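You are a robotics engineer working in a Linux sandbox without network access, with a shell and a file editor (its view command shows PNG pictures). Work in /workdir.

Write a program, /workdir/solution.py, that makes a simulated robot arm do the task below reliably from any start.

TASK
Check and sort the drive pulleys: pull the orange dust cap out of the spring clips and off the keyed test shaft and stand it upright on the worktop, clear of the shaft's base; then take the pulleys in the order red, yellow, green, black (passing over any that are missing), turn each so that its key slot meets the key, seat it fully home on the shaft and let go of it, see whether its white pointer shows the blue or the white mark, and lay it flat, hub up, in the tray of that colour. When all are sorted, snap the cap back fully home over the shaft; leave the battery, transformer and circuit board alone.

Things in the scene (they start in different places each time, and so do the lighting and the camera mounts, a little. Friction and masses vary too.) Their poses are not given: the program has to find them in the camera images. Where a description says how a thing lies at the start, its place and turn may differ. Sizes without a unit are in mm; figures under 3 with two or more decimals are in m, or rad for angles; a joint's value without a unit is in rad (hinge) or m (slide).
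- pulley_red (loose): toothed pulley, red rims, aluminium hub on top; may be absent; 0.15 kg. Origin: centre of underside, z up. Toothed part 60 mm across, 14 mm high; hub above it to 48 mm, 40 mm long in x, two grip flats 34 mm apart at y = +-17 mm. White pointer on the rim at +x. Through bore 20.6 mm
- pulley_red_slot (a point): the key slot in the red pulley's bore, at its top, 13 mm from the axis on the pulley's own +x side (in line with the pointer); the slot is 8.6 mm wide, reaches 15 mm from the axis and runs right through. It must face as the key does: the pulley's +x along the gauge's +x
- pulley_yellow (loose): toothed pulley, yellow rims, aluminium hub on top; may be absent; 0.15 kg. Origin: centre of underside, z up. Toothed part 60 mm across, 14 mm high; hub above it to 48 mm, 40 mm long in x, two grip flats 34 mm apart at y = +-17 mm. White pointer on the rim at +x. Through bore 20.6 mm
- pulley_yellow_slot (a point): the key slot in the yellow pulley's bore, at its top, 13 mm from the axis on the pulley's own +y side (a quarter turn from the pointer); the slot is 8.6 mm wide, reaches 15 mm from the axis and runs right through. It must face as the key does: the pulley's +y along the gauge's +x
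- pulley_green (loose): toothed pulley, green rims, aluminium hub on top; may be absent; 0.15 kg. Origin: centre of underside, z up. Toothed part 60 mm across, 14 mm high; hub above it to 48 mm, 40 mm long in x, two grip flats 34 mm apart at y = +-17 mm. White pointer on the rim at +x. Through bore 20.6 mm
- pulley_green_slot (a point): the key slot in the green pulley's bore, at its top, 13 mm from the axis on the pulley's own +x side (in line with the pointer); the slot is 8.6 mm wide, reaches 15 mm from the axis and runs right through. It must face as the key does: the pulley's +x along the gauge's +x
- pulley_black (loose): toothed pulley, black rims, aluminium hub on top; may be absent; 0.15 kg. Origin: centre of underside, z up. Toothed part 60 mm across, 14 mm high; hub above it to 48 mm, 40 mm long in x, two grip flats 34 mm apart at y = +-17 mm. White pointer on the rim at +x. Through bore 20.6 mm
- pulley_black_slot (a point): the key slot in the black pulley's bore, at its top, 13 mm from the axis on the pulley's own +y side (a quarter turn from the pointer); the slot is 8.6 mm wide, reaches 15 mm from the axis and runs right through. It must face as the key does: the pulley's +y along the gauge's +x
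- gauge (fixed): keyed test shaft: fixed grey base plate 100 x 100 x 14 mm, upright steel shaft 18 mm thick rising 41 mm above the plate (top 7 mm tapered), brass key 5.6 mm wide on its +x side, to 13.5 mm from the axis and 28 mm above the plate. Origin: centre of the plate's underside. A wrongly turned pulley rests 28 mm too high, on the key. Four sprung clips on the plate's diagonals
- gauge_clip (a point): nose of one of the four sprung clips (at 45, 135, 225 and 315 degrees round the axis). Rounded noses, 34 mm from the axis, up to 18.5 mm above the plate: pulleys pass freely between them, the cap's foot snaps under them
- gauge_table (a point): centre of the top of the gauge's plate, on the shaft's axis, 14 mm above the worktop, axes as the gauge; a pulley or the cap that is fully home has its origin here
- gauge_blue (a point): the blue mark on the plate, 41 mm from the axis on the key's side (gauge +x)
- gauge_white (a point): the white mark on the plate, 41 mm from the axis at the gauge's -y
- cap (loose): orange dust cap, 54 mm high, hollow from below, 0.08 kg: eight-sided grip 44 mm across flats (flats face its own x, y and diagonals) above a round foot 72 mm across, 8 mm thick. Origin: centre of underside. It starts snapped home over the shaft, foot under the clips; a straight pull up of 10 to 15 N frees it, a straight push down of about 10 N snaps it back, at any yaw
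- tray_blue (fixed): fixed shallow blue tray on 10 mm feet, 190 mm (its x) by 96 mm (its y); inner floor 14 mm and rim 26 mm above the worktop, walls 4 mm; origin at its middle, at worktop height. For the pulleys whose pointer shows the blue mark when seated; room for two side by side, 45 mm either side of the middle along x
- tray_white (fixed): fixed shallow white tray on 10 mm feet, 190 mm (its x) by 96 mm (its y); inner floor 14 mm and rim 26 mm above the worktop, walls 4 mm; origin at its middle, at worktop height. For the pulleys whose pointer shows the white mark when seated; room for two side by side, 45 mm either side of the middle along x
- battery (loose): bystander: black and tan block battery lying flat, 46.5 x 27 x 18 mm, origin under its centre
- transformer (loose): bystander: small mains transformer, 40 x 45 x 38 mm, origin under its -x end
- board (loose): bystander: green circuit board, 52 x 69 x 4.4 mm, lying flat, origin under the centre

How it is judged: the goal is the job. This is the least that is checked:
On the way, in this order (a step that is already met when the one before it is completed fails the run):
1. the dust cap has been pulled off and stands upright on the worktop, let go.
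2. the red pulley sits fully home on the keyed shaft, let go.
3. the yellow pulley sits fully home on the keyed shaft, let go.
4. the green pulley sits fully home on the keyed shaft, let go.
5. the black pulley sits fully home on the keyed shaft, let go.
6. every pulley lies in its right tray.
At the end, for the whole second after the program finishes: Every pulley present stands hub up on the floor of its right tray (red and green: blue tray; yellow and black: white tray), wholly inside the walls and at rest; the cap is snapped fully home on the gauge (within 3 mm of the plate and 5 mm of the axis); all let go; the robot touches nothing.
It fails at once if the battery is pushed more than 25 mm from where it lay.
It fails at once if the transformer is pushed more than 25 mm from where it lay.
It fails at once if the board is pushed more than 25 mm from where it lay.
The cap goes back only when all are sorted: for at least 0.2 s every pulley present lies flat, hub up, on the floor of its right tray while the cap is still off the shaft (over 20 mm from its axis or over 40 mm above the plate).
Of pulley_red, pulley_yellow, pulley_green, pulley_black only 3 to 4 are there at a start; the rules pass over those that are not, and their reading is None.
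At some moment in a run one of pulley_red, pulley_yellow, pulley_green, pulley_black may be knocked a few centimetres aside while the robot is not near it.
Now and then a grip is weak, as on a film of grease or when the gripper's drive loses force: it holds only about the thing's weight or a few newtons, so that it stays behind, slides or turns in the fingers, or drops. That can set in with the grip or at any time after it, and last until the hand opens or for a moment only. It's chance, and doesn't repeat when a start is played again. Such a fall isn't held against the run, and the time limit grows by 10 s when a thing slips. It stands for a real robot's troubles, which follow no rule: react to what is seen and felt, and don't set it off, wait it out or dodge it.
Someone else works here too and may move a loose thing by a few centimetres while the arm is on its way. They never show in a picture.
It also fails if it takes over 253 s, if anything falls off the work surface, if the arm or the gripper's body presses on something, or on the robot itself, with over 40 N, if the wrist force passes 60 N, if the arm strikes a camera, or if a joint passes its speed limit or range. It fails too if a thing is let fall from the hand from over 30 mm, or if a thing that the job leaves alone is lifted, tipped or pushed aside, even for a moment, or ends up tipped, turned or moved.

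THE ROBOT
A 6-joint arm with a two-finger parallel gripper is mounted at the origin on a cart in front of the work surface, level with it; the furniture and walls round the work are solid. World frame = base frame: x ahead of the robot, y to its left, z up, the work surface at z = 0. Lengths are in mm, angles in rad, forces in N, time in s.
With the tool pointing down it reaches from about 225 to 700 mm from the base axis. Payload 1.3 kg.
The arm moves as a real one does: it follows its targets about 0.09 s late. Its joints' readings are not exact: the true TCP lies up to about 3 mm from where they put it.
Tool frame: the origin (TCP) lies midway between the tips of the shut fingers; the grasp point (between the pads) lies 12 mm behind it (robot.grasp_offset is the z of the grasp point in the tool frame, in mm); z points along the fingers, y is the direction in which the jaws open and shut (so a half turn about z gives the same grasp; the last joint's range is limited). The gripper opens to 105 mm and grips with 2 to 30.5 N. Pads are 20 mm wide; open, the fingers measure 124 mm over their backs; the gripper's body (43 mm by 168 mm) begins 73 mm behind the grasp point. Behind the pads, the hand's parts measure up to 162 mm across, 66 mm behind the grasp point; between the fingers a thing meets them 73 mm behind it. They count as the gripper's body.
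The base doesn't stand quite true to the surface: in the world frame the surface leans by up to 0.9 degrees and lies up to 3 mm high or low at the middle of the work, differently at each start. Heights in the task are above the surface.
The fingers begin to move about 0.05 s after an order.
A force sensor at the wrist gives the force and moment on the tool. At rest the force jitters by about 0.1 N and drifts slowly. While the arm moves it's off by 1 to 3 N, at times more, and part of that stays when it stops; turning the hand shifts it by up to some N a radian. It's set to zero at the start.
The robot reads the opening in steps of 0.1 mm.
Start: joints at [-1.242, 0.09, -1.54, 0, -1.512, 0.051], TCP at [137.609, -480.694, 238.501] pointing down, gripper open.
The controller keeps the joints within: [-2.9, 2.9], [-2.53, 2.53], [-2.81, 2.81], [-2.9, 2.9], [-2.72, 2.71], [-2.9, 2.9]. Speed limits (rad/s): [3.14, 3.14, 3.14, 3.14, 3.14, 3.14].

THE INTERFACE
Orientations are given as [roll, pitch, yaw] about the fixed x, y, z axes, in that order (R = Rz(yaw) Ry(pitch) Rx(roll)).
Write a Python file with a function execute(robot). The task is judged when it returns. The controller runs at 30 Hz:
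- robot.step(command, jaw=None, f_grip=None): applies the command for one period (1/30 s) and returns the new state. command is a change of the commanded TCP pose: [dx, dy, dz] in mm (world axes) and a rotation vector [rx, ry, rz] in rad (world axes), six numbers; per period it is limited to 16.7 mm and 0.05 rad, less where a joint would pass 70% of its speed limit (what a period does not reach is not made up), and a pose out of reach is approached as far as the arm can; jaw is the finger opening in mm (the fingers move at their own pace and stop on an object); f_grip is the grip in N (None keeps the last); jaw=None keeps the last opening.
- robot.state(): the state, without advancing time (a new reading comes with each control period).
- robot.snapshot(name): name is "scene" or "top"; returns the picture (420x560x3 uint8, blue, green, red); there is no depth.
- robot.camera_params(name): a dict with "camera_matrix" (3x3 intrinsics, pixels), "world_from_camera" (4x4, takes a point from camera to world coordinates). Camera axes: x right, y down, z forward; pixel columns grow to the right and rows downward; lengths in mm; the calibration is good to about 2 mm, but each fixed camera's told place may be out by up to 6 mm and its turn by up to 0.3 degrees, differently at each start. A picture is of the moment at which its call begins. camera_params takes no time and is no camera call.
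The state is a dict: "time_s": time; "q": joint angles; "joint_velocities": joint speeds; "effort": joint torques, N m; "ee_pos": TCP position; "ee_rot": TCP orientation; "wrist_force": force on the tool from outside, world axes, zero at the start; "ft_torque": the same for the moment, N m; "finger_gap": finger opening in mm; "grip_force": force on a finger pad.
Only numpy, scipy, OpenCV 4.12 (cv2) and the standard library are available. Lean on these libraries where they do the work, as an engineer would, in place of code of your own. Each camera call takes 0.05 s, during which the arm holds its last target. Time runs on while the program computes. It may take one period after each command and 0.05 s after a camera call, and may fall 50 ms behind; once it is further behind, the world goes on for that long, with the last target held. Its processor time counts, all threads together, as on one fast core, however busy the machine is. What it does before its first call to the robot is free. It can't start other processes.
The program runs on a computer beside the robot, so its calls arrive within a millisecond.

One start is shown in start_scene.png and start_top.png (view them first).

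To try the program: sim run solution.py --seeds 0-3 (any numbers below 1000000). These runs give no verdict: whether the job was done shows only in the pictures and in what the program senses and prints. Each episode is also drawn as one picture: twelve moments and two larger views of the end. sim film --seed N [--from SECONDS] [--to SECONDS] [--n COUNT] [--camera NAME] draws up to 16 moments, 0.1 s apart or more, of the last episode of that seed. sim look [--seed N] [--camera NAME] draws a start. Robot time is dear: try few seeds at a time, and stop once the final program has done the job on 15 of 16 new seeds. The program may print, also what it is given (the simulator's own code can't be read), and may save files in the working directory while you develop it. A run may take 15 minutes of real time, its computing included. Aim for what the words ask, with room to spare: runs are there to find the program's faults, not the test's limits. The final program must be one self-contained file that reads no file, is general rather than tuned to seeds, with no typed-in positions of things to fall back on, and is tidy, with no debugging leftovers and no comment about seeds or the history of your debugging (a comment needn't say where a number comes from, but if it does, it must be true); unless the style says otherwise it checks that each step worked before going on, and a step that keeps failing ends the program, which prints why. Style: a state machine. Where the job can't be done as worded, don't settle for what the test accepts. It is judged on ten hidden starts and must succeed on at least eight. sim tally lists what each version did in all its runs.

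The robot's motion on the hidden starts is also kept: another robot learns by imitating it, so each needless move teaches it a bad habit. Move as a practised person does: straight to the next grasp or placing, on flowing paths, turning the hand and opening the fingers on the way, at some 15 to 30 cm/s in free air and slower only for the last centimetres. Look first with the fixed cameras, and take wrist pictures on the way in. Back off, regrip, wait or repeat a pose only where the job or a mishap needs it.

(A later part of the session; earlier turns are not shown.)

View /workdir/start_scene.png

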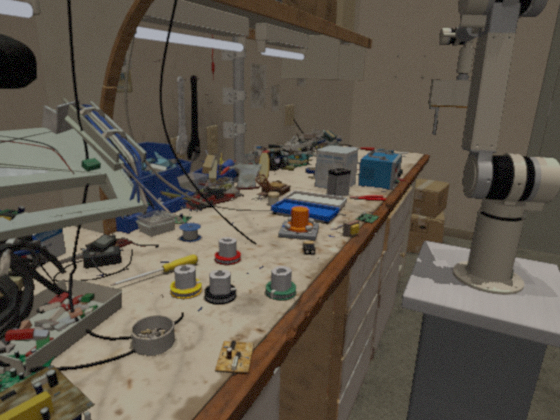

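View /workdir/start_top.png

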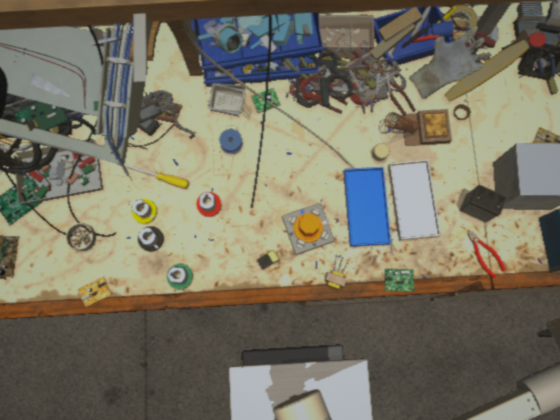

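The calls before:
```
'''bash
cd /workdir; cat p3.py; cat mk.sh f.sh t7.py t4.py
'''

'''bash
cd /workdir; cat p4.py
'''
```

```text
# ---------------------------------------------------------------- moving the arm

PERIOD = 1 / 30
LAG = 0.09
LAST_JOINT_SPEED = 1.9
GRIP = 30.0
SENSOR_LEVER = 0.25     # m, from the force sensor down to a held thing
SPEED, CLIMB, ACCEL, BRAKE = 280.0, 200.0, 1100.0, 600.0
SPIN, SPIN_ACCEL, SPIN_BRAKE = 1.4, 6.0, 3.5


class Mishap(Exception):
    """Something went wrong that a fresh look and another try may mend."""


class GiveUp(Exception):
    """The job can't be finished."""


def braking(distance, brake, gain=14.0):
    """The speed from which the distance left is covered with a soft stop."""
    return np.sign(distance) * (np.sqrt(2 * brake * abs(distance) + (brake / gain) ** 2) - brake / gain)


class Arm:
    """Smooth, force-watching moves of the downward-pointing hand."""

    def __init__(self, robot):
        self.robot, self.state = robot, robot.state()
        self.target = np.array(self.state["ee_pos"], float)
        self.yaw = float(self.state["ee_rot"][2])
        self.lean, self.wanted_lean = np.zeros(3), np.zeros(3)
        self.velocity, self.spin = np.zeros(3), 0.0
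        self.trim = np.zeros(3)      # added to the target, against the joints' friction
        self.give = np.zeros(3)      # how far the hand has yielded sideways since it last travelled
        self.history = deque([(self.state["time_s"], *self.target)], maxlen=8)
        self.forces = deque([np.zeros(3)], maxlen=8)
        self.zero = np.zeros(3)      # the force read before the last slide touched anything
        self.jaw, self.grip = None, None
        self.held_width = None

    @property
    def tcp(self):
        return np.array(self.state["ee_pos"], float)

    @property
    def gap(self):
        return self.state["finger_gap"]

    def force(self, count=1):
        """Mean of the last forces at the fingertips; sideways from the moment, which is less noisy."""
        return np.mean(list(self.forces)[-count:], axis=0)

    def step(self, velocity=(0, 0, 0), spin=0.0, jump=(0, 0, 0), trimming=False, leaning=False):
        self.velocity = self.velocity + limit(np.asarray(velocity) - self.velocity, ACCEL * PERIOD)
        self.spin += np.clip(spin - self.spin, -SPIN_ACCEL * PERIOD, SPIN_ACCEL * PERIOD)
        move = self.velocity * PERIOD + jump
        self.target = self.target + move
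        if trimming:
            times, *track = np.array(self.history).T
            due = np.array([np.interp(self.state["time_s"] - LAG, times, axis) for axis in track])
            trim = limit(self.trim + 0.2 * (due - self.tcp) * (1, 1, 0), 4.0)
            move, self.trim = move + trim - self.trim, trim
        before = turn(self.lean) @ turn(self.yaw * Z)
        self.yaw += self.spin * PERIOD
        if leaning:
            spare = 0.048 - abs(self.spin) * PERIOD
            self.lean = self.lean + limit(0.2 * (self.wanted_lean - self.lean), np.clip(spare, 0.002, 0.02))
        rotation = cv2.Rodrigues(turn(self.lean) @ turn(self.yaw * Z) @ before.T)[0].ravel()
        self.state = self.robot.step(np.r_[move, rotation], jaw=self.jaw, f_grip=self.grip)
        self.history.append((self.state["time_s"], *self.target))
        moment = np.asarray(self.state["ft_torque"]) / SENSOR_LEVER
        self.forces.append(np.array([-moment[1], moment[0], self.state["wrist_force"][2]]))
        if self.held_width and self.gap < self.held_width - 6:
            self.held_width = None
            raise Mishap("it slipped out of the fingers")

    def halt(self):
        while self.velocity.any() or self.spin:
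            self.step()

    def resync(self):
        """At rest, take the pose read for the target, if the controller has left part of a move out."""
        self.step()
        hand = hand_frame(self.state)
        if np.linalg.norm(self.tcp - self.target) > 4:
            self.target, self.trim = self.tcp, np.zeros(3)
        if Rotation.from_matrix(hand.T @ turn(self.lean) @ turn(self.yaw * Z)).magnitude() > 0.012:
            self.lean, yaw = lean_and_yaw(hand)
            self.yaw += wrap(yaw - self.yaw)

    def wait(self, seconds):
        for _ in range(round(seconds / PERIOD)):
            self.step()

    def travel(self, goal, yaw, cruise, leave=-np.inf, looks=(), sink=0.0):
        """Arc over to goal(): up past the height leave, across at the height cruise, and down.

        looks are (distance, action) pairs, run as the goal comes that near. The hand arrives
        going down at the speed sink.
        """
        looks, start, span = list(looks), self.target[2], None
        usual = np.array(self.state["wrist_force"], float)
        self.give = np.zeros(3)
        while True:
            end = goal()
            way, twist, over = (end - self.target)[:2], yaw - self.yaw, self.target[2] - end[2]
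            distance = np.linalg.norm(way)
            left = distance + 50 * abs(twist) + 100 * np.linalg.norm(self.wanted_lean - self.lean)
            span = span or left + 1
            if looks and left < looks[0][0]:
                looks.pop(0)[1]()
            elif left < 2.5 and -3 < over < 5:
                return
            level = min(cruise + max(start - cruise, 0) * min(left / span, 1), end[2] + 7 * np.sqrt(left) - 14)
            level = max(level, end[2])
            clear = 1.0 if self.target[2] > leave + 12 or left < 2.5 else max(self.target[2] - leave, 0) / 12
            if clear == 1:
                leave = -np.inf
            else:
                level = max(cruise, leave + 18)
            swing = (self.target[0] * way[1] - self.target[1] * way[0]) / (self.target[:2] @ self.target[:2])
            duration = max(distance / SPEED, abs(twist) / SPIN, abs(twist - swing) / LAST_JOINT_SPEED, 1e-3)
            speed = clear * min(distance / duration, braking(distance, BRAKE))
            spin = clear * np.sign(twist) * min(abs(twist) / duration, braking(abs(twist), SPIN_BRAKE))
            climb = np.clip(braking(level - self.target[2], BRAKE, 8.0), -CLIMB, CLIMB)
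            if left < 6 and over > 0:
                climb = min(climb, -sink)
            self.step(np.r_[speed * way / max(distance, 1e-6), climb], spin, trimming=left < 15, leaning=clear == 1)
            usual += 0.1 * (self.state["wrist_force"] - usual)
            if np.linalg.norm(self.state["wrist_force"] - usual) > 12:
                self.ease_off()
                raise Mishap("the hand met something on its way")

    def slide(self, end, speed, stop_force, zero=None, yaw=None, end_speed=0.0, yielding=False, axis=None):
        """Go to end along an axis, by default the hand's. Returns True if stop_force is met first."""
        zero = self.zero = self.force(6) if zero is None else zero
        yaw = self.yaw if yaw is None else yaw
        axis = turn(self.lean)[:, 2] if axis is None else axis
        sense = np.sign((end - self.target) @ axis)
        while True:
            way = end + self.give - self.target
            left, felt = sense * way @ axis, self.force() - zero
            if -sense * felt @ axis > stop_force or np.linalg.norm(felt[:2]) > stop_force + 8:
                return True
            if left < (0.6 if end_speed == 0 else end_speed * PERIOD / 2):
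                return False
            sideways = (felt - limit(felt * (1, 1, 0), 1.0)) * (1, 1, 0)
            if yielding:
                self.give += limit(0.07 * sideways, 0.5)
            rate = min(speed, np.hypot(end_speed, braking(left, BRAKE)))
            self.step(limit(10 * (way - sense * left * axis), 60) + sense * rate * axis, 10 * (yaw - self.yaw),
                      trimming=not sideways.any())

    def rise(self, distance, speed, stop_force, zero=None, end_speed=0.0):
        """Draw straight back, giving way sideways. Returns True if stop_force is met first."""
        self.give = np.zeros(3)
        return self.slide(self.target + distance * turn(self.lean)[:, 2], speed, stop_force, zero,
                          end_speed=end_speed, yielding=True)

    def ease_off(self, press=0.0):
        """Stop at once, and take the target back to where the hand really is."""
        back = self.tcp - press * Z - self.target
        if np.linalg.norm(self.velocity[:2]) < 30:
            back[:2] = 0
        self.velocity = np.zeros(3)
        self.step(jump=limit(back, 12.0))

    def feel_way(self, pattern, zero):
        """Press lightly and move through (dx, dy, dyaw) offsets. Returns whether the load sank in."""
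        self.ease_off(press=1.5)
        start, start_yaw, level, light = self.target.copy(), self.yaw, self.tcp[2], 0
        for dx, dy, dyaw in pattern:
            press = (self.force(2) - zero)[2]
            light = light + 1 if press < 1.2 else 0
            if light > 3 and self.tcp[2] < level - 2:
                self.give += (self.target - start) * (1, 1, 0)
                return True
            way = start + (dx, dy, 0) - self.target
            self.step((15 * way[0], 15 * way[1], np.clip(3 * (press - 4), -12, 12)), 15 * (start_yaw + dyaw - self.yaw))
        return False

    def close(self, yielding=False):
        """Shut the fingers on what is between them; a yielding hand centres itself on it."""
        zero, gaps = self.force(4), deque(maxlen=3)
        self.jaw, self.grip = 0.0, GRIP
        axis = heading(self.yaw + np.pi / 2)
        for count in range(40):
            push = (self.force() - zero) @ axis if yielding else 0.0
            push -= np.clip(push, -2.0, 2.0)
            self.step(jump=axis * np.clip(0.08 * push, -0.8, 0.8))
            gaps.append(self.gap)
            if count > 4 and np.ptp(gaps) < 0.25 and abs(push) < 1.5:
                return

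    def open(self, width):
        self.held_width, self.jaw = None, width
        for _ in range(30):
            self.step()
            if self.gap > width - 8:
                return
        raise GiveUp("the fingers don't open")


cat p1.py p2.py p3.py p4.py > full.py; grep -v '# DEV$' full.py > solution.py; cat full.py ${1:-/dev/null} wrap.py > dev.py
grep -v -E 'still.*True|swing|   wrist|gap 3[34]|gap 4[34]| (choose|fetch|draw_off|read|lay|park|survey|recover) |   fit .*True|drawn' o.txt
from t4 import *
import glob,io,contextlib
def starts():
    for f in sorted(glob.glob('L/*.pkl')):
        log,shots,cp=pickle.load(open(f,'rb'));yield f[2:-4],{n:(cp[n],[im]) for n,s,im in shots[:2]}
if __name__=='__main__':
  o=[]
  for k,d in starts():
    e=Eyes(Fake(d))
    with contextlib.redirect_stdout(io.StringIO()): m=e.survey()
    g=e.place('gauge');print(k,m,'%.2f'%e.things['gauge'].yaw,len(e.pairs),[n for n in COLOURS if n in e.things])
    im=cv2.resize(cv2.getRectSubPix(d['top'][1][0],(64,64),tuple(e.top.project(g+14*Z))),(256,256),interpolation=cv2.INTER_CUBIC);y=e.things['gauge'].yaw
    cv2.line(im,(128,128),(int(128-50*np.sin(y)),int(128-50*np.cos(y))),(255,0,0),2);cv2.putText(im,k,(2,12),0,.45,(0,0,0));o.append(im)
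  o+=[o[0]*0]*(-len(o)%6);cv2.imwrite('pics/a.png',np.vstack([np.hstack(o[i:i+6]) for i in range(0,len(o),6)]))
from u import *
import time,sys
exec(open('p1.py').read()+open('p2.py').read())
class Fake:
    def __init__(s,d): s.d=d
    def camera_params(s,n): return s.d[n][0]
    def snapshot(s,n): return s.d[n][1][0]
def show(m):
    c=m.draw(m.rot);m.set_background(c);col=m.paint(c)[0];L=np.ones((*m.shape,1));L[m.used]=m.light;pr=(L*(c[...,1:]@col)+c[...,:1]*m.background)*(.3+.7*m.visible[...,None])
    return np.vstack([cv2.resize(np.clip(a,0,255).astype(np.uint8),(150,150),interpolation=cv2.INTER_CUBIC) for a in(m.window,pr)])
if __name__=='__main__':
  ims=[]
  for i in range(12):
    e=Eyes(Fake(load(i)));m=e.survey();out=[]
    for n in ['gauge']+[c for c in COLOURS if c in e.things]:
        M=e.side_matcher(n,e.backdrop,e.place(n),e.rot(n));g=M.refine();out.append('%s %s %.2f'%(n[:3],M.shift.round(1),g.misfit))
        if i in(2,4,6,8,10): ims.append(show(M))
    print(i,m,len(e.pairs),*out)
  ims+=[ims[0]*0]*(-len(ims)%12);cv2.imwrite('pics/a.png',np.vstack([np.hstack(ims[i:i+12]) for i in range(0,len(ims),12)]))
```

```text
# ---------------------------------------------------------------- the job

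TIME_ALLOWED = 245.0
MAX_MISHAPS = 6
EMPTY_CRUISE = 98.0     # height of the fingertips between grasps
LOADED_CRUISE = 78.0    # height of a carried thing's underside
TIPPING = 0.65          # lean of the hand, either way, when it stands a toppled thing up
OPENING = 20.0          # by which the fingers open wider than the thing
TIGHT_OPENING = 9.0     # the same, after they have touched something beside it


def spiral():
    angles = np.sqrt(np.linspace(0, 1, 150)) * 6 * np.pi
    return [(a / np.pi * np.cos(a), a / np.pi * np.sin(a), 0.0) for a in angles]


def twisting():
    phases = np.linspace(0, 4 * np.pi, 130)
    return [(0.0, 0.0, 0.03 * (1 + p) * np.sin(p)) for p in phases]


@dataclass
class Hold:
    offset: np.ndarray   # the thing's origin in the hand's frame
    yaw: float           # the thing's turn in the hand's frame
    width: float
    slid: float = 0.0    # how far it has been seen to slide down since


class Job:
    """The state machine: each state is a method that returns the next state, or None at the end."""

    def __init__(self, robot):
        self.eyes, self.arm = Eyes(robot), Arm(robot)
        self.pulleys = []
        self.item = "cap"
        self.hold = None
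        self.opening = OPENING
        self.leave = -np.inf     # the hand must rise to here before it moves sideways
        self.parked = False      # the cap has been stood on the worktop
        self.capped = False      # the cap is back on the gauge
        self.marks = {}          # the mark read for each checked pulley
        self.unconfirmed = set()  # put down, but not yet seen there
        self.felt_home = False   # the last seating ended on the plate, at the height expected
        self.just_found = False  # the item has been looked for since it was last approached
        self.search_at, self.search_radius = None, 0.0
        self.mishaps = Counter()

    def run(self):
        state = self.survey
        while state:
            if self.mishaps[self.item] > MAX_MISHAPS:
                raise GiveUp(f"too many tries with {self.item}")
            if self.arm.state["time_s"] > TIME_ALLOWED:
                raise GiveUp("out of time")
            print("%.1f" % self.arm.state["time_s"], state.__name__, self.item)  # DEV
            try:
                state = state()
            except Mishap as mishap:
                print(f"{self.arm.state['time_s']:.1f} s, {self.item}: {mishap}")
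                self.mishaps[self.item] += 1
                state = self.recover

    # ---- states

    def survey(self):
        missing = self.eyes.survey()
        if missing:
            raise GiveUp("can't find " + ", ".join(missing))
        self.pulleys = [colour for colour in COLOURS if colour in self.eyes.things]
        return self.fetch

    def choose(self):
        """Pick the thing to handle next, and see where it is now."""
        waiting = [colour for colour in self.pulleys if not self.is_sorted(colour)]
        if self.capped and not waiting:
            return self.finish
        item = waiting[0] if waiting and (self.parked or self.capped) else "cap"
        self.item, self.just_found = item, self.just_found and item == self.item
        if not self.just_found and self.eyes.review([item], *self.eyes.shoot("top"))[1]:
            raise Mishap("it is no longer where it was")
        return self.fetch

    def fetch(self):
        eyes, arm, name = self.eyes, self.arm, self.item
        on_shaft = eyes.on_shaft(name)
        yaw, width = self.choose_grasp()
        depth, top = (27.0, 54.0) if name == "cap" else (22.0, 48.0)
        if not eyes.landmarks["top"]:
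            looks = [(130, eyes.sight_wrist), (25, eyes.sight_fingers)]
        else:
            looks = [] if on_shaft or self.just_found else [(25, self.last_look)]
        self.just_found = False
        arm.jaw, arm.wanted_lean = width + self.opening, eyes.lean() + eyes.things[name].tilt
        cruise = arm.target[2] if on_shaft and name != "cap" else self.height(EMPTY_CRUISE)
        arm.travel(lambda: self.above(name, top + 10), yaw, cruise, self.leave, looks, sink=110)
        self.leave = -np.inf
        if arm.slide(self.above(name, depth), 120, 8, yaw=yaw):
            arm.ease_off()
            arm.rise(35, 100, 25, arm.zero)
            self.opening = TIGHT_OPENING
            raise Mishap("the fingers came down on something")
        self.opening = OPENING
        if name == "cap" or not on_shaft:
            detour = self.check_others()
            if detour:
                self.leave = self.above(name, top + 4)[2]
                return detour
        self.grasp(width, on_shaft)
        if on_shaft:
            return self.draw_off
        self.leave = arm.tcp[2] + top - depth
        return self.destination()

    def draw_off(self):
        """Pull the held thing straight up: the cap out of its clips, a pulley off the key."""
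        arm, zero, start = self.arm, self.arm.force(4), self.arm.target.copy()
        if self.item == "cap":
            stuck = arm.rise(14, 50, 32, zero, end_speed=50) or arm.rise(16, 110, 32, zero, end_speed=110)
        else:
            stuck = arm.rise(30, 110, 20, zero, end_speed=110)
        if stuck:
            arm.ease_off()
            self.release()
            raise Mishap("it sticks on the shaft")
        self.check_hold(aiming=False)
        if self.hold.slid > 10:
            self.mishaps[self.item] += 1
            arm.slide(start, 80, 5)
            arm.ease_off()
            self.release()
            arm.slide(start, 80, 8)
            self.grasp(self.hold.width, on_shaft=True)
            return self.draw_off
        self.leave = self.carrying(self.shaft_point(SHAFT_HEIGHT + 3), arm.yaw)[2] + self.hold.slid
        return self.destination()

    def park(self):
        self.put_down(self.eyes.free_spot("cap", self.eyes.place("gauge")), 0.0)
        self.parked = True
        return self.choose

    def seat(self):
        arm, name = self.arm, self.item
        yaw = self.seating_yaw(arm.yaw, self.hold.yaw)
        self.carry_over_shaft(yaw)
        zero = arm.force(6)
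        for _ in range(4):
            if not arm.slide(self.carrying(self.shaft_point(5), yaw), 45, 7, zero, yaw, 25, yielding=True):
                arm.slide(self.carrying(self.shaft_point(-5), yaw), 25, 4, zero, yielding=True)
            height = arm.tcp[2] - self.carrying(self.shaft_point(0), yaw)[2]
            print("   seat height %.1f" % height, arm.give, arm.force() - zero)  # DEV
            self.felt_home, height = height < 4, height - self.hold.slid
            if height < KEY_HEIGHT / 2:
                arm.ease_off()
                self.release()
                self.eyes.put(name, self.shaft_point(0), arm.yaw + self.hold.yaw, PLATE_TOP)
                return self.read
            if not arm.feel_way(spiral() if height > KEY_HEIGHT + 4 else twisting(), zero):
                break
            yaw = arm.yaw
        raise Mishap("it won't go down the shaft")

    def read(self):
        """Move the hand just out of the top camera's way, check the seat and read the pointer."""
        eyes, arm, name = self.eyes, self.arm, self.item
        self.step_aside(self.shaft_point(14), 33, self.shaft_point(48 + 17)[2])
        if not self.felt_home:
            rise = eyes.height_on_shaft(name)
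            if rise is None or rise > 8:
                raise Mishap("it is not seen fully home")
        mark = eyes.read_mark(name)
        if mark is None:
            raise Mishap("its pointer is not seen at a mark")
        print(f"{name} pulley shows the {mark} mark")
        self.marks[name] = mark
        return self.fetch

    def lay(self):
        self.put_down(self.berth(self.item), TRAY_FLOOR)
        return self.choose

    def snap(self):
        arm = self.arm
        self.carry_over_shaft(arm.yaw)
        zero = arm.force(6)
        if not arm.slide(self.carrying(self.shaft_point(22), arm.yaw), 70, 10, zero, end_speed=35, yielding=True):
            arm.slide(self.carrying(self.shaft_point(-6), arm.yaw), 35, 22, zero, yielding=True)
        height = arm.tcp[2] - self.carrying(self.shaft_point(0), arm.yaw)[2]
        print("   snap height %.1f" % height, arm.give, arm.force() - zero)  # DEV
        arm.ease_off()
        if height - self.hold.slid > 24:
            raise Mishap("it won't go down the shaft")
        self.release()
        self.eyes.put("cap", self.shaft_point(0), arm.yaw + self.hold.yaw, PLATE_TOP)
        arm.rise(self.height(EMPTY_CRUISE) - arm.target[2], CLIMB, 20)
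        arm.halt()
        self.hold, self.leave = None, -np.inf
        rise = self.eyes.height_on_shaft("cap")
        if rise is None or rise > 6:
            raise Mishap("it is not seen fully home")
        self.capped = True
        return self.finish

    def finish(self):
        """With the hand clear, see that every pulley still lies in its tray."""
        self.arm.travel(lambda: np.r_[self.arm.target[:2], self.height(EMPTY_CRUISE)], self.arm.yaw,
                        self.height(EMPTY_CRUISE))
        self.arm.halt()
        hidden, lost = self.eyes.review(self.pulleys, *self.eyes.shoot("top"))
        detour = self.detour(lost + [name for name in hidden if name in self.unconfirmed], self.pulleys)
        if not detour:
            print("all pulleys are sorted and the cap is back on")
        return detour

    def recover(self):
        """Get clear after a mishap; what is still held goes down on the worktop for a fresh grip."""
        arm = self.arm
        self.search_at, self.search_radius = self.eyes.place(self.item), 70
        if arm.jaw == 0 and arm.tcp[2] > self.height(EMPTY_CRUISE - 20):
            self.search_at, self.search_radius = arm.tcp + 0.15 * arm.velocity, 115
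        if arm.held_width and self.hold:
            self.leave = max(arm.tcp[2], self.carrying(self.shaft_point(SHAFT_HEIGHT + 3), arm.yaw)[2] + self.hold.slid)
            self.put_down(self.eyes.free_spot(self.item, arm.tcp), 0.0)
            self.search_at, self.search_radius = self.eyes.place(self.item), 45
        else:
            arm.held_width, arm.jaw = None, arm.jaw or 44 + OPENING
            self.leave = min(arm.tcp[2] + 30, self.height(EMPTY_CRUISE - 18))
        self.hold = None
        return self.look

    def look(self):
        """Uncover the spot where the thing should be, and find it again."""
        eyes, name = self.eyes, self.item
        for radius in (self.search_radius, 170, 260):
            self.step_aside(eyes.on_worktop(self.search_at, 25), radius, self.height(EMPTY_CRUISE))
            found = eyes.locate(name, self.search_at)
            self.arm.resync()
            if found:
                break
        else:
            raise GiveUp(f"can't find {name} lying in a way that it can be picked up")
        print("   found", name, eyes.place(name), eyes.things[name])  # DEV
        self.unconfirmed.discard(name)
        self.just_found = True
        if eyes.is_toppled(name):
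            return self.stand_up
        home = eyes.on_shaft(name) and eyes.things[name].height < PLATE_TOP + 6
        if name == "cap":
            self.parked, self.capped = self.cap_stands_clear(), home and self.destination() == self.snap
        elif home and name not in self.marks:
            self.felt_home = True
            return self.read
        return self.choose

    def stand_up(self):
        """Take a toppled thing by its upper part, tip it most of the way up and let it settle."""
        eyes, arm, name = self.eyes, self.arm, self.item
        axis = eyes.rot(name)[:, 2]
        if axis[2] < -0.7:
            raise GiveUp(f"{name} lies upside down")
        facing = np.arctan2(axis[1], axis[0])
        point, hinge = self.above(name, 37), heading(facing + np.pi / 2)
        yaw = bearing(point) + wrap(facing - bearing(point), np.pi)
        back = turn(TIPPING * hinge)[:, 2]
        arm.jaw, arm.wanted_lean = 70, TIPPING * hinge
        arm.travel(lambda: point + 45 * back, yaw, self.height(EMPTY_CRUISE + 20), self.leave, sink=50)
        if arm.slide(point - 6 * back, 70, 8, yaw=yaw):
            arm.ease_off()
            if (arm.tcp - point) @ back > 4:
                arm.rise(40, 100, 25, arm.zero)
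                raise Mishap("the fingers came down on something")
        arm.close()
        if arm.gap < 28:
            raise Mishap("the fingers missed it")
        width = arm.held_width = arm.gap
        # On the way the hand turns to tip it sideways to the arm, where the wrist has room to swing.
        spot = eyes.on_worktop(eyes.free_spot(name, point))
        swing = wrap(bearing(spot) + np.pi / 2 - facing, np.pi)
        arm.wanted_lean = -TIPPING * turn(swing * Z) @ hinge
        arm.travel(lambda: spot + 65 * Z, yaw + swing, self.height(EMPTY_CRUISE + 30), arm.tcp[2] + 40, sink=40)
        arm.slide(spot + 20 * Z, 40, 3, axis=Z)
        arm.ease_off()
        arm.open(width + 26)
        arm.wait(0.3)
        arm.rise(50, 120, 15)
        eyes.put(name, spot, 0.0, 0.0)
        self.search_at, self.search_radius, self.leave = spot, 70, self.height(EMPTY_CRUISE - 18)
        self.mishaps[name] += 1
        return self.look

    # ---- geometry

    def height(self, above_worktop):
        return self.eyes.on_worktop(self.eyes.place("gauge"), above_worktop)[2]

    def above(self, name, height):
        return self.eyes.place(name) + height * self.eyes.rot(name)[:, 2]

    def shaft_point(self, above_plate):
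        return self.above("gauge", PLATE_TOP + above_plate)

    def carrying(self, point, yaw):
        """Where the TCP is when the held thing's origin is at this point."""
        return point - turn(self.eyes.lean()) @ turn(yaw * Z) @ self.hold.offset

    def in_tray(self, name, mark):
        """The pulley's place in this tray's frame, measured from the middle of its floor."""
        tray = f"{mark} tray"
        return (self.eyes.place(name) - self.eyes.place(tray)) @ self.eyes.rot(tray) - TRAY_FLOOR * Z

    def berth(self, name):
        """The pulley's place in its tray: the end that is free, or else the nearer end."""
        mark = self.marks[name]
        along = np.copysign(TRAY_PITCH, self.in_tray(name, mark)[0])
        for other in self.marks:
            if other != name and self.marks[other] == mark and self.is_sorted(other):
                taken = self.in_tray(other, mark)[0]
                along = -np.copysign(np.clip(70 - abs(taken), TRAY_PITCH, 55), taken)
        return self.eyes.place(f"{mark} tray") + self.eyes.rot(f"{mark} tray") @ (along, 0, TRAY_FLOOR)

    def is_sorted(self, name):
        """Is the pulley checked and flat in its tray, off the walls, leaving room for one to come?"""
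        if name not in self.marks or any(self.eyes.things[name].tilt):
            return False
        place = np.abs(self.in_tray(name, self.marks[name]))
        alone = list(self.marks.values()).count(self.marks[name]) == 1
        in_the_way = alone and len(self.marks) < len(self.pulleys) and place[0] < 12
        return bool(np.all(place < (60, 13, 4))) and not in_the_way

    def cap_stands_clear(self):
        cap = self.eyes.things["cap"]
        local = ((self.eyes.place("cap") - self.eyes.place("gauge")) @ self.eyes.rot("gauge"))[:2]
        return cap.height == 0 and not any(cap.tilt) and np.linalg.norm((np.abs(local) - 50).clip(0)) > 45

    def seating_yaw(self, hand_yaw, turn_in_hand):
        """The nearest hand yaw that brings the slot to the key; None if the last joint can't give it."""
        wanted = self.eyes.things["gauge"].yaw - SLOT_ANGLE[self.item] - turn_in_hand
        options = [hand_yaw + wrap(wanted - hand_yaw) + k * 2 * np.pi for k in (-1, 0, 1)]
        return min((yaw for yaw in options if within_range(self.shaft_point(0), yaw)),
                   key=lambda yaw: abs(yaw - hand_yaw), default=None)

    def choose_grasp(self):
        """Hand yaw and width of the grasp that needs the least turning, now and at the shaft.

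        A pulley is taken by its flats, or by the hub's round ends where the last joint's range
        rules the flats out.
        """
        name, now, options = self.item, self.arm.yaw, []
        thing, place = self.eyes.things[name], self.eyes.place(name)
        pitch = np.pi / 4 if name == "cap" else np.pi / 2
        for k in range(-12, 13):
            yaw, ends = thing.yaw + k * pitch, name != "cap" and k % 2
            then = yaw if name == "cap" or name in self.marks else self.seating_yaw(yaw, thing.yaw - yaw)
            if then is not None and within_range(place, yaw):
                cost = abs(yaw - now) + abs(then - yaw) + (10 if ends else 0)
                options.append((cost, yaw, 44.0 if name == "cap" else 37.0 if ends else 34.0))
        return min(options)[1:]

    def destination(self):
        if self.item == "cap":
            return self.snap if all(self.is_sorted(colour) for colour in self.pulleys) else self.park
        return self.lay if self.item in self.marks else self.seat

    # ---- parts of states

    def last_look(self):
        if not self.eyes.in_place(self.item):
            raise Mishap("it is no longer where it was")

    def check_others(self):
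        """From one top picture, refine the calibration and check what has been put down.

        Returns the state to go to instead of gripping, if something needs attention first.
        """
        names = [name for name in (*self.marks, "cap") if name != self.item]
        hidden, lost = self.eyes.review(names, *self.eyes.sight_wrist())
        self.unconfirmed &= set(hidden + lost)
        if self.item == "cap":
            lost += [name for name in hidden if name in self.unconfirmed]
        return self.detour(lost, [name for name in self.marks if name != self.item])

    def detour(self, lost, laid):
        """The state that sees to a lost thing or a laid pulley that is out of place, if there is one."""
        if lost:
            self.item, self.search_at, self.search_radius = lost[0], self.eyes.place(lost[0]), 70
            self.mishaps[self.item] += 1
            return self.look
        return None if all(self.is_sorted(name) for name in laid) else self.choose

    def grasp(self, width, on_shaft):
        eyes, arm, name = self.eyes, self.arm, self.item
        arm.close(yielding=on_shaft)
        if abs(arm.gap - width) < 5 and arm.state["grip_force"] < GRIP / 2:
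            print(f"{arm.state['time_s']:.1f} s, {name}: the grip is weak; gripping again")
            arm.open(width + OPENING)
            arm.close(yielding=on_shaft)
        print("   gap", arm.gap, arm.state["grip_force"])  # DEV
        if not -2 < arm.gap - width < (4.5 if name == "cap" or name in self.marks else 1.8):
            arm.open(width + OPENING)
            raise Mishap("the fingers did not close squarely on it")
        offset = (eyes.place(name) - arm.tcp) @ hand_frame(arm.state) * (1, 0, 1)
        self.hold = Hold(offset, wrap(eyes.things[name].yaw - arm.yaw), width)
        arm.held_width, arm.wanted_lean = width, eyes.lean()

    def release(self):
        self.arm.open(self.hold.width + OPENING)
        self.leave = self.arm.tcp[2] + 29

    def check_hold(self, aiming=True):
        """See how the thing sits in the fingers; only when aiming at the shaft do small shifts count."""
        shift, swung = self.eyes.slip_in_hand(self.item, self.hold.offset, turn(self.hold.yaw * Z))
        self.hold.slid = max(-shift[2], 0.0)
        if self.hold.slid > 1:
            print(f"{self.arm.state['time_s']:.1f} s, {self.item}: slid {self.hold.slid:.0f} mm down the fingers")
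        if aiming:
            if swung:
                raise Mishap("it has swung in the fingers")
            self.hold.offset = self.hold.offset + shift * (1, 1, 0)

    def carry(self, point, yaw, sink, looks=()):
        """Bring the held thing's underside to this point, clear of whatever stands on the way."""
        self.arm.travel(lambda: self.carrying(point + self.hold.slid * Z, yaw), yaw,
                        self.height(LOADED_CRUISE + self.hold.slid) - self.hold.offset[2], self.leave, looks, sink)

    def carry_over_shaft(self, yaw):
        self.carry(self.shaft_point(SHAFT_HEIGHT + 6), yaw, 45, [(22, self.check_hold)])

    def put_down(self, xy, height):
        """Carry the held thing to xy, lower it until it is felt to stand, and let go."""
        eyes, arm = self.eyes, self.arm
        spot = eyes.on_worktop(xy, height)
        yaw = np.clip(arm.yaw, bearing(spot) - 2.75, bearing(spot) + 2.75)
        self.carry(spot + 24 * Z, yaw, 100)
        zero = arm.force(8)
        if not arm.slide(self.carrying(spot + 6 * Z, yaw), 100, 7, zero, yaw, 30):
            arm.slide(self.carrying(spot - 6 * Z, yaw), 30, 4, zero)
        arm.ease_off()
        print("   down %.1f" % (arm.tcp - self.carrying(spot, yaw))[2])  # DEV
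        self.release()
        eyes.put(self.item, spot, yaw + self.hold.yaw, height)
        self.hold = None
        self.unconfirmed.add(self.item)

    def step_aside(self, centre, radius, height):
        arm = self.arm
        arm.wanted_lean = self.eyes.lean()
        view = self.eyes.viewpoint(np.r_[arm.target[:2], height], arm.yaw, arm.jaw, centre, radius)
        arm.travel(lambda: view, arm.yaw, height, self.leave)
        arm.halt()
        self.hold, self.leave = None, -np.inf


def execute(robot):
    job = Job(robot)
    try:
        job.run()
    except GiveUp as reason:
        job.arm.held_width = None
        job.arm.halt()
        print(f"stopped: {reason}")
```

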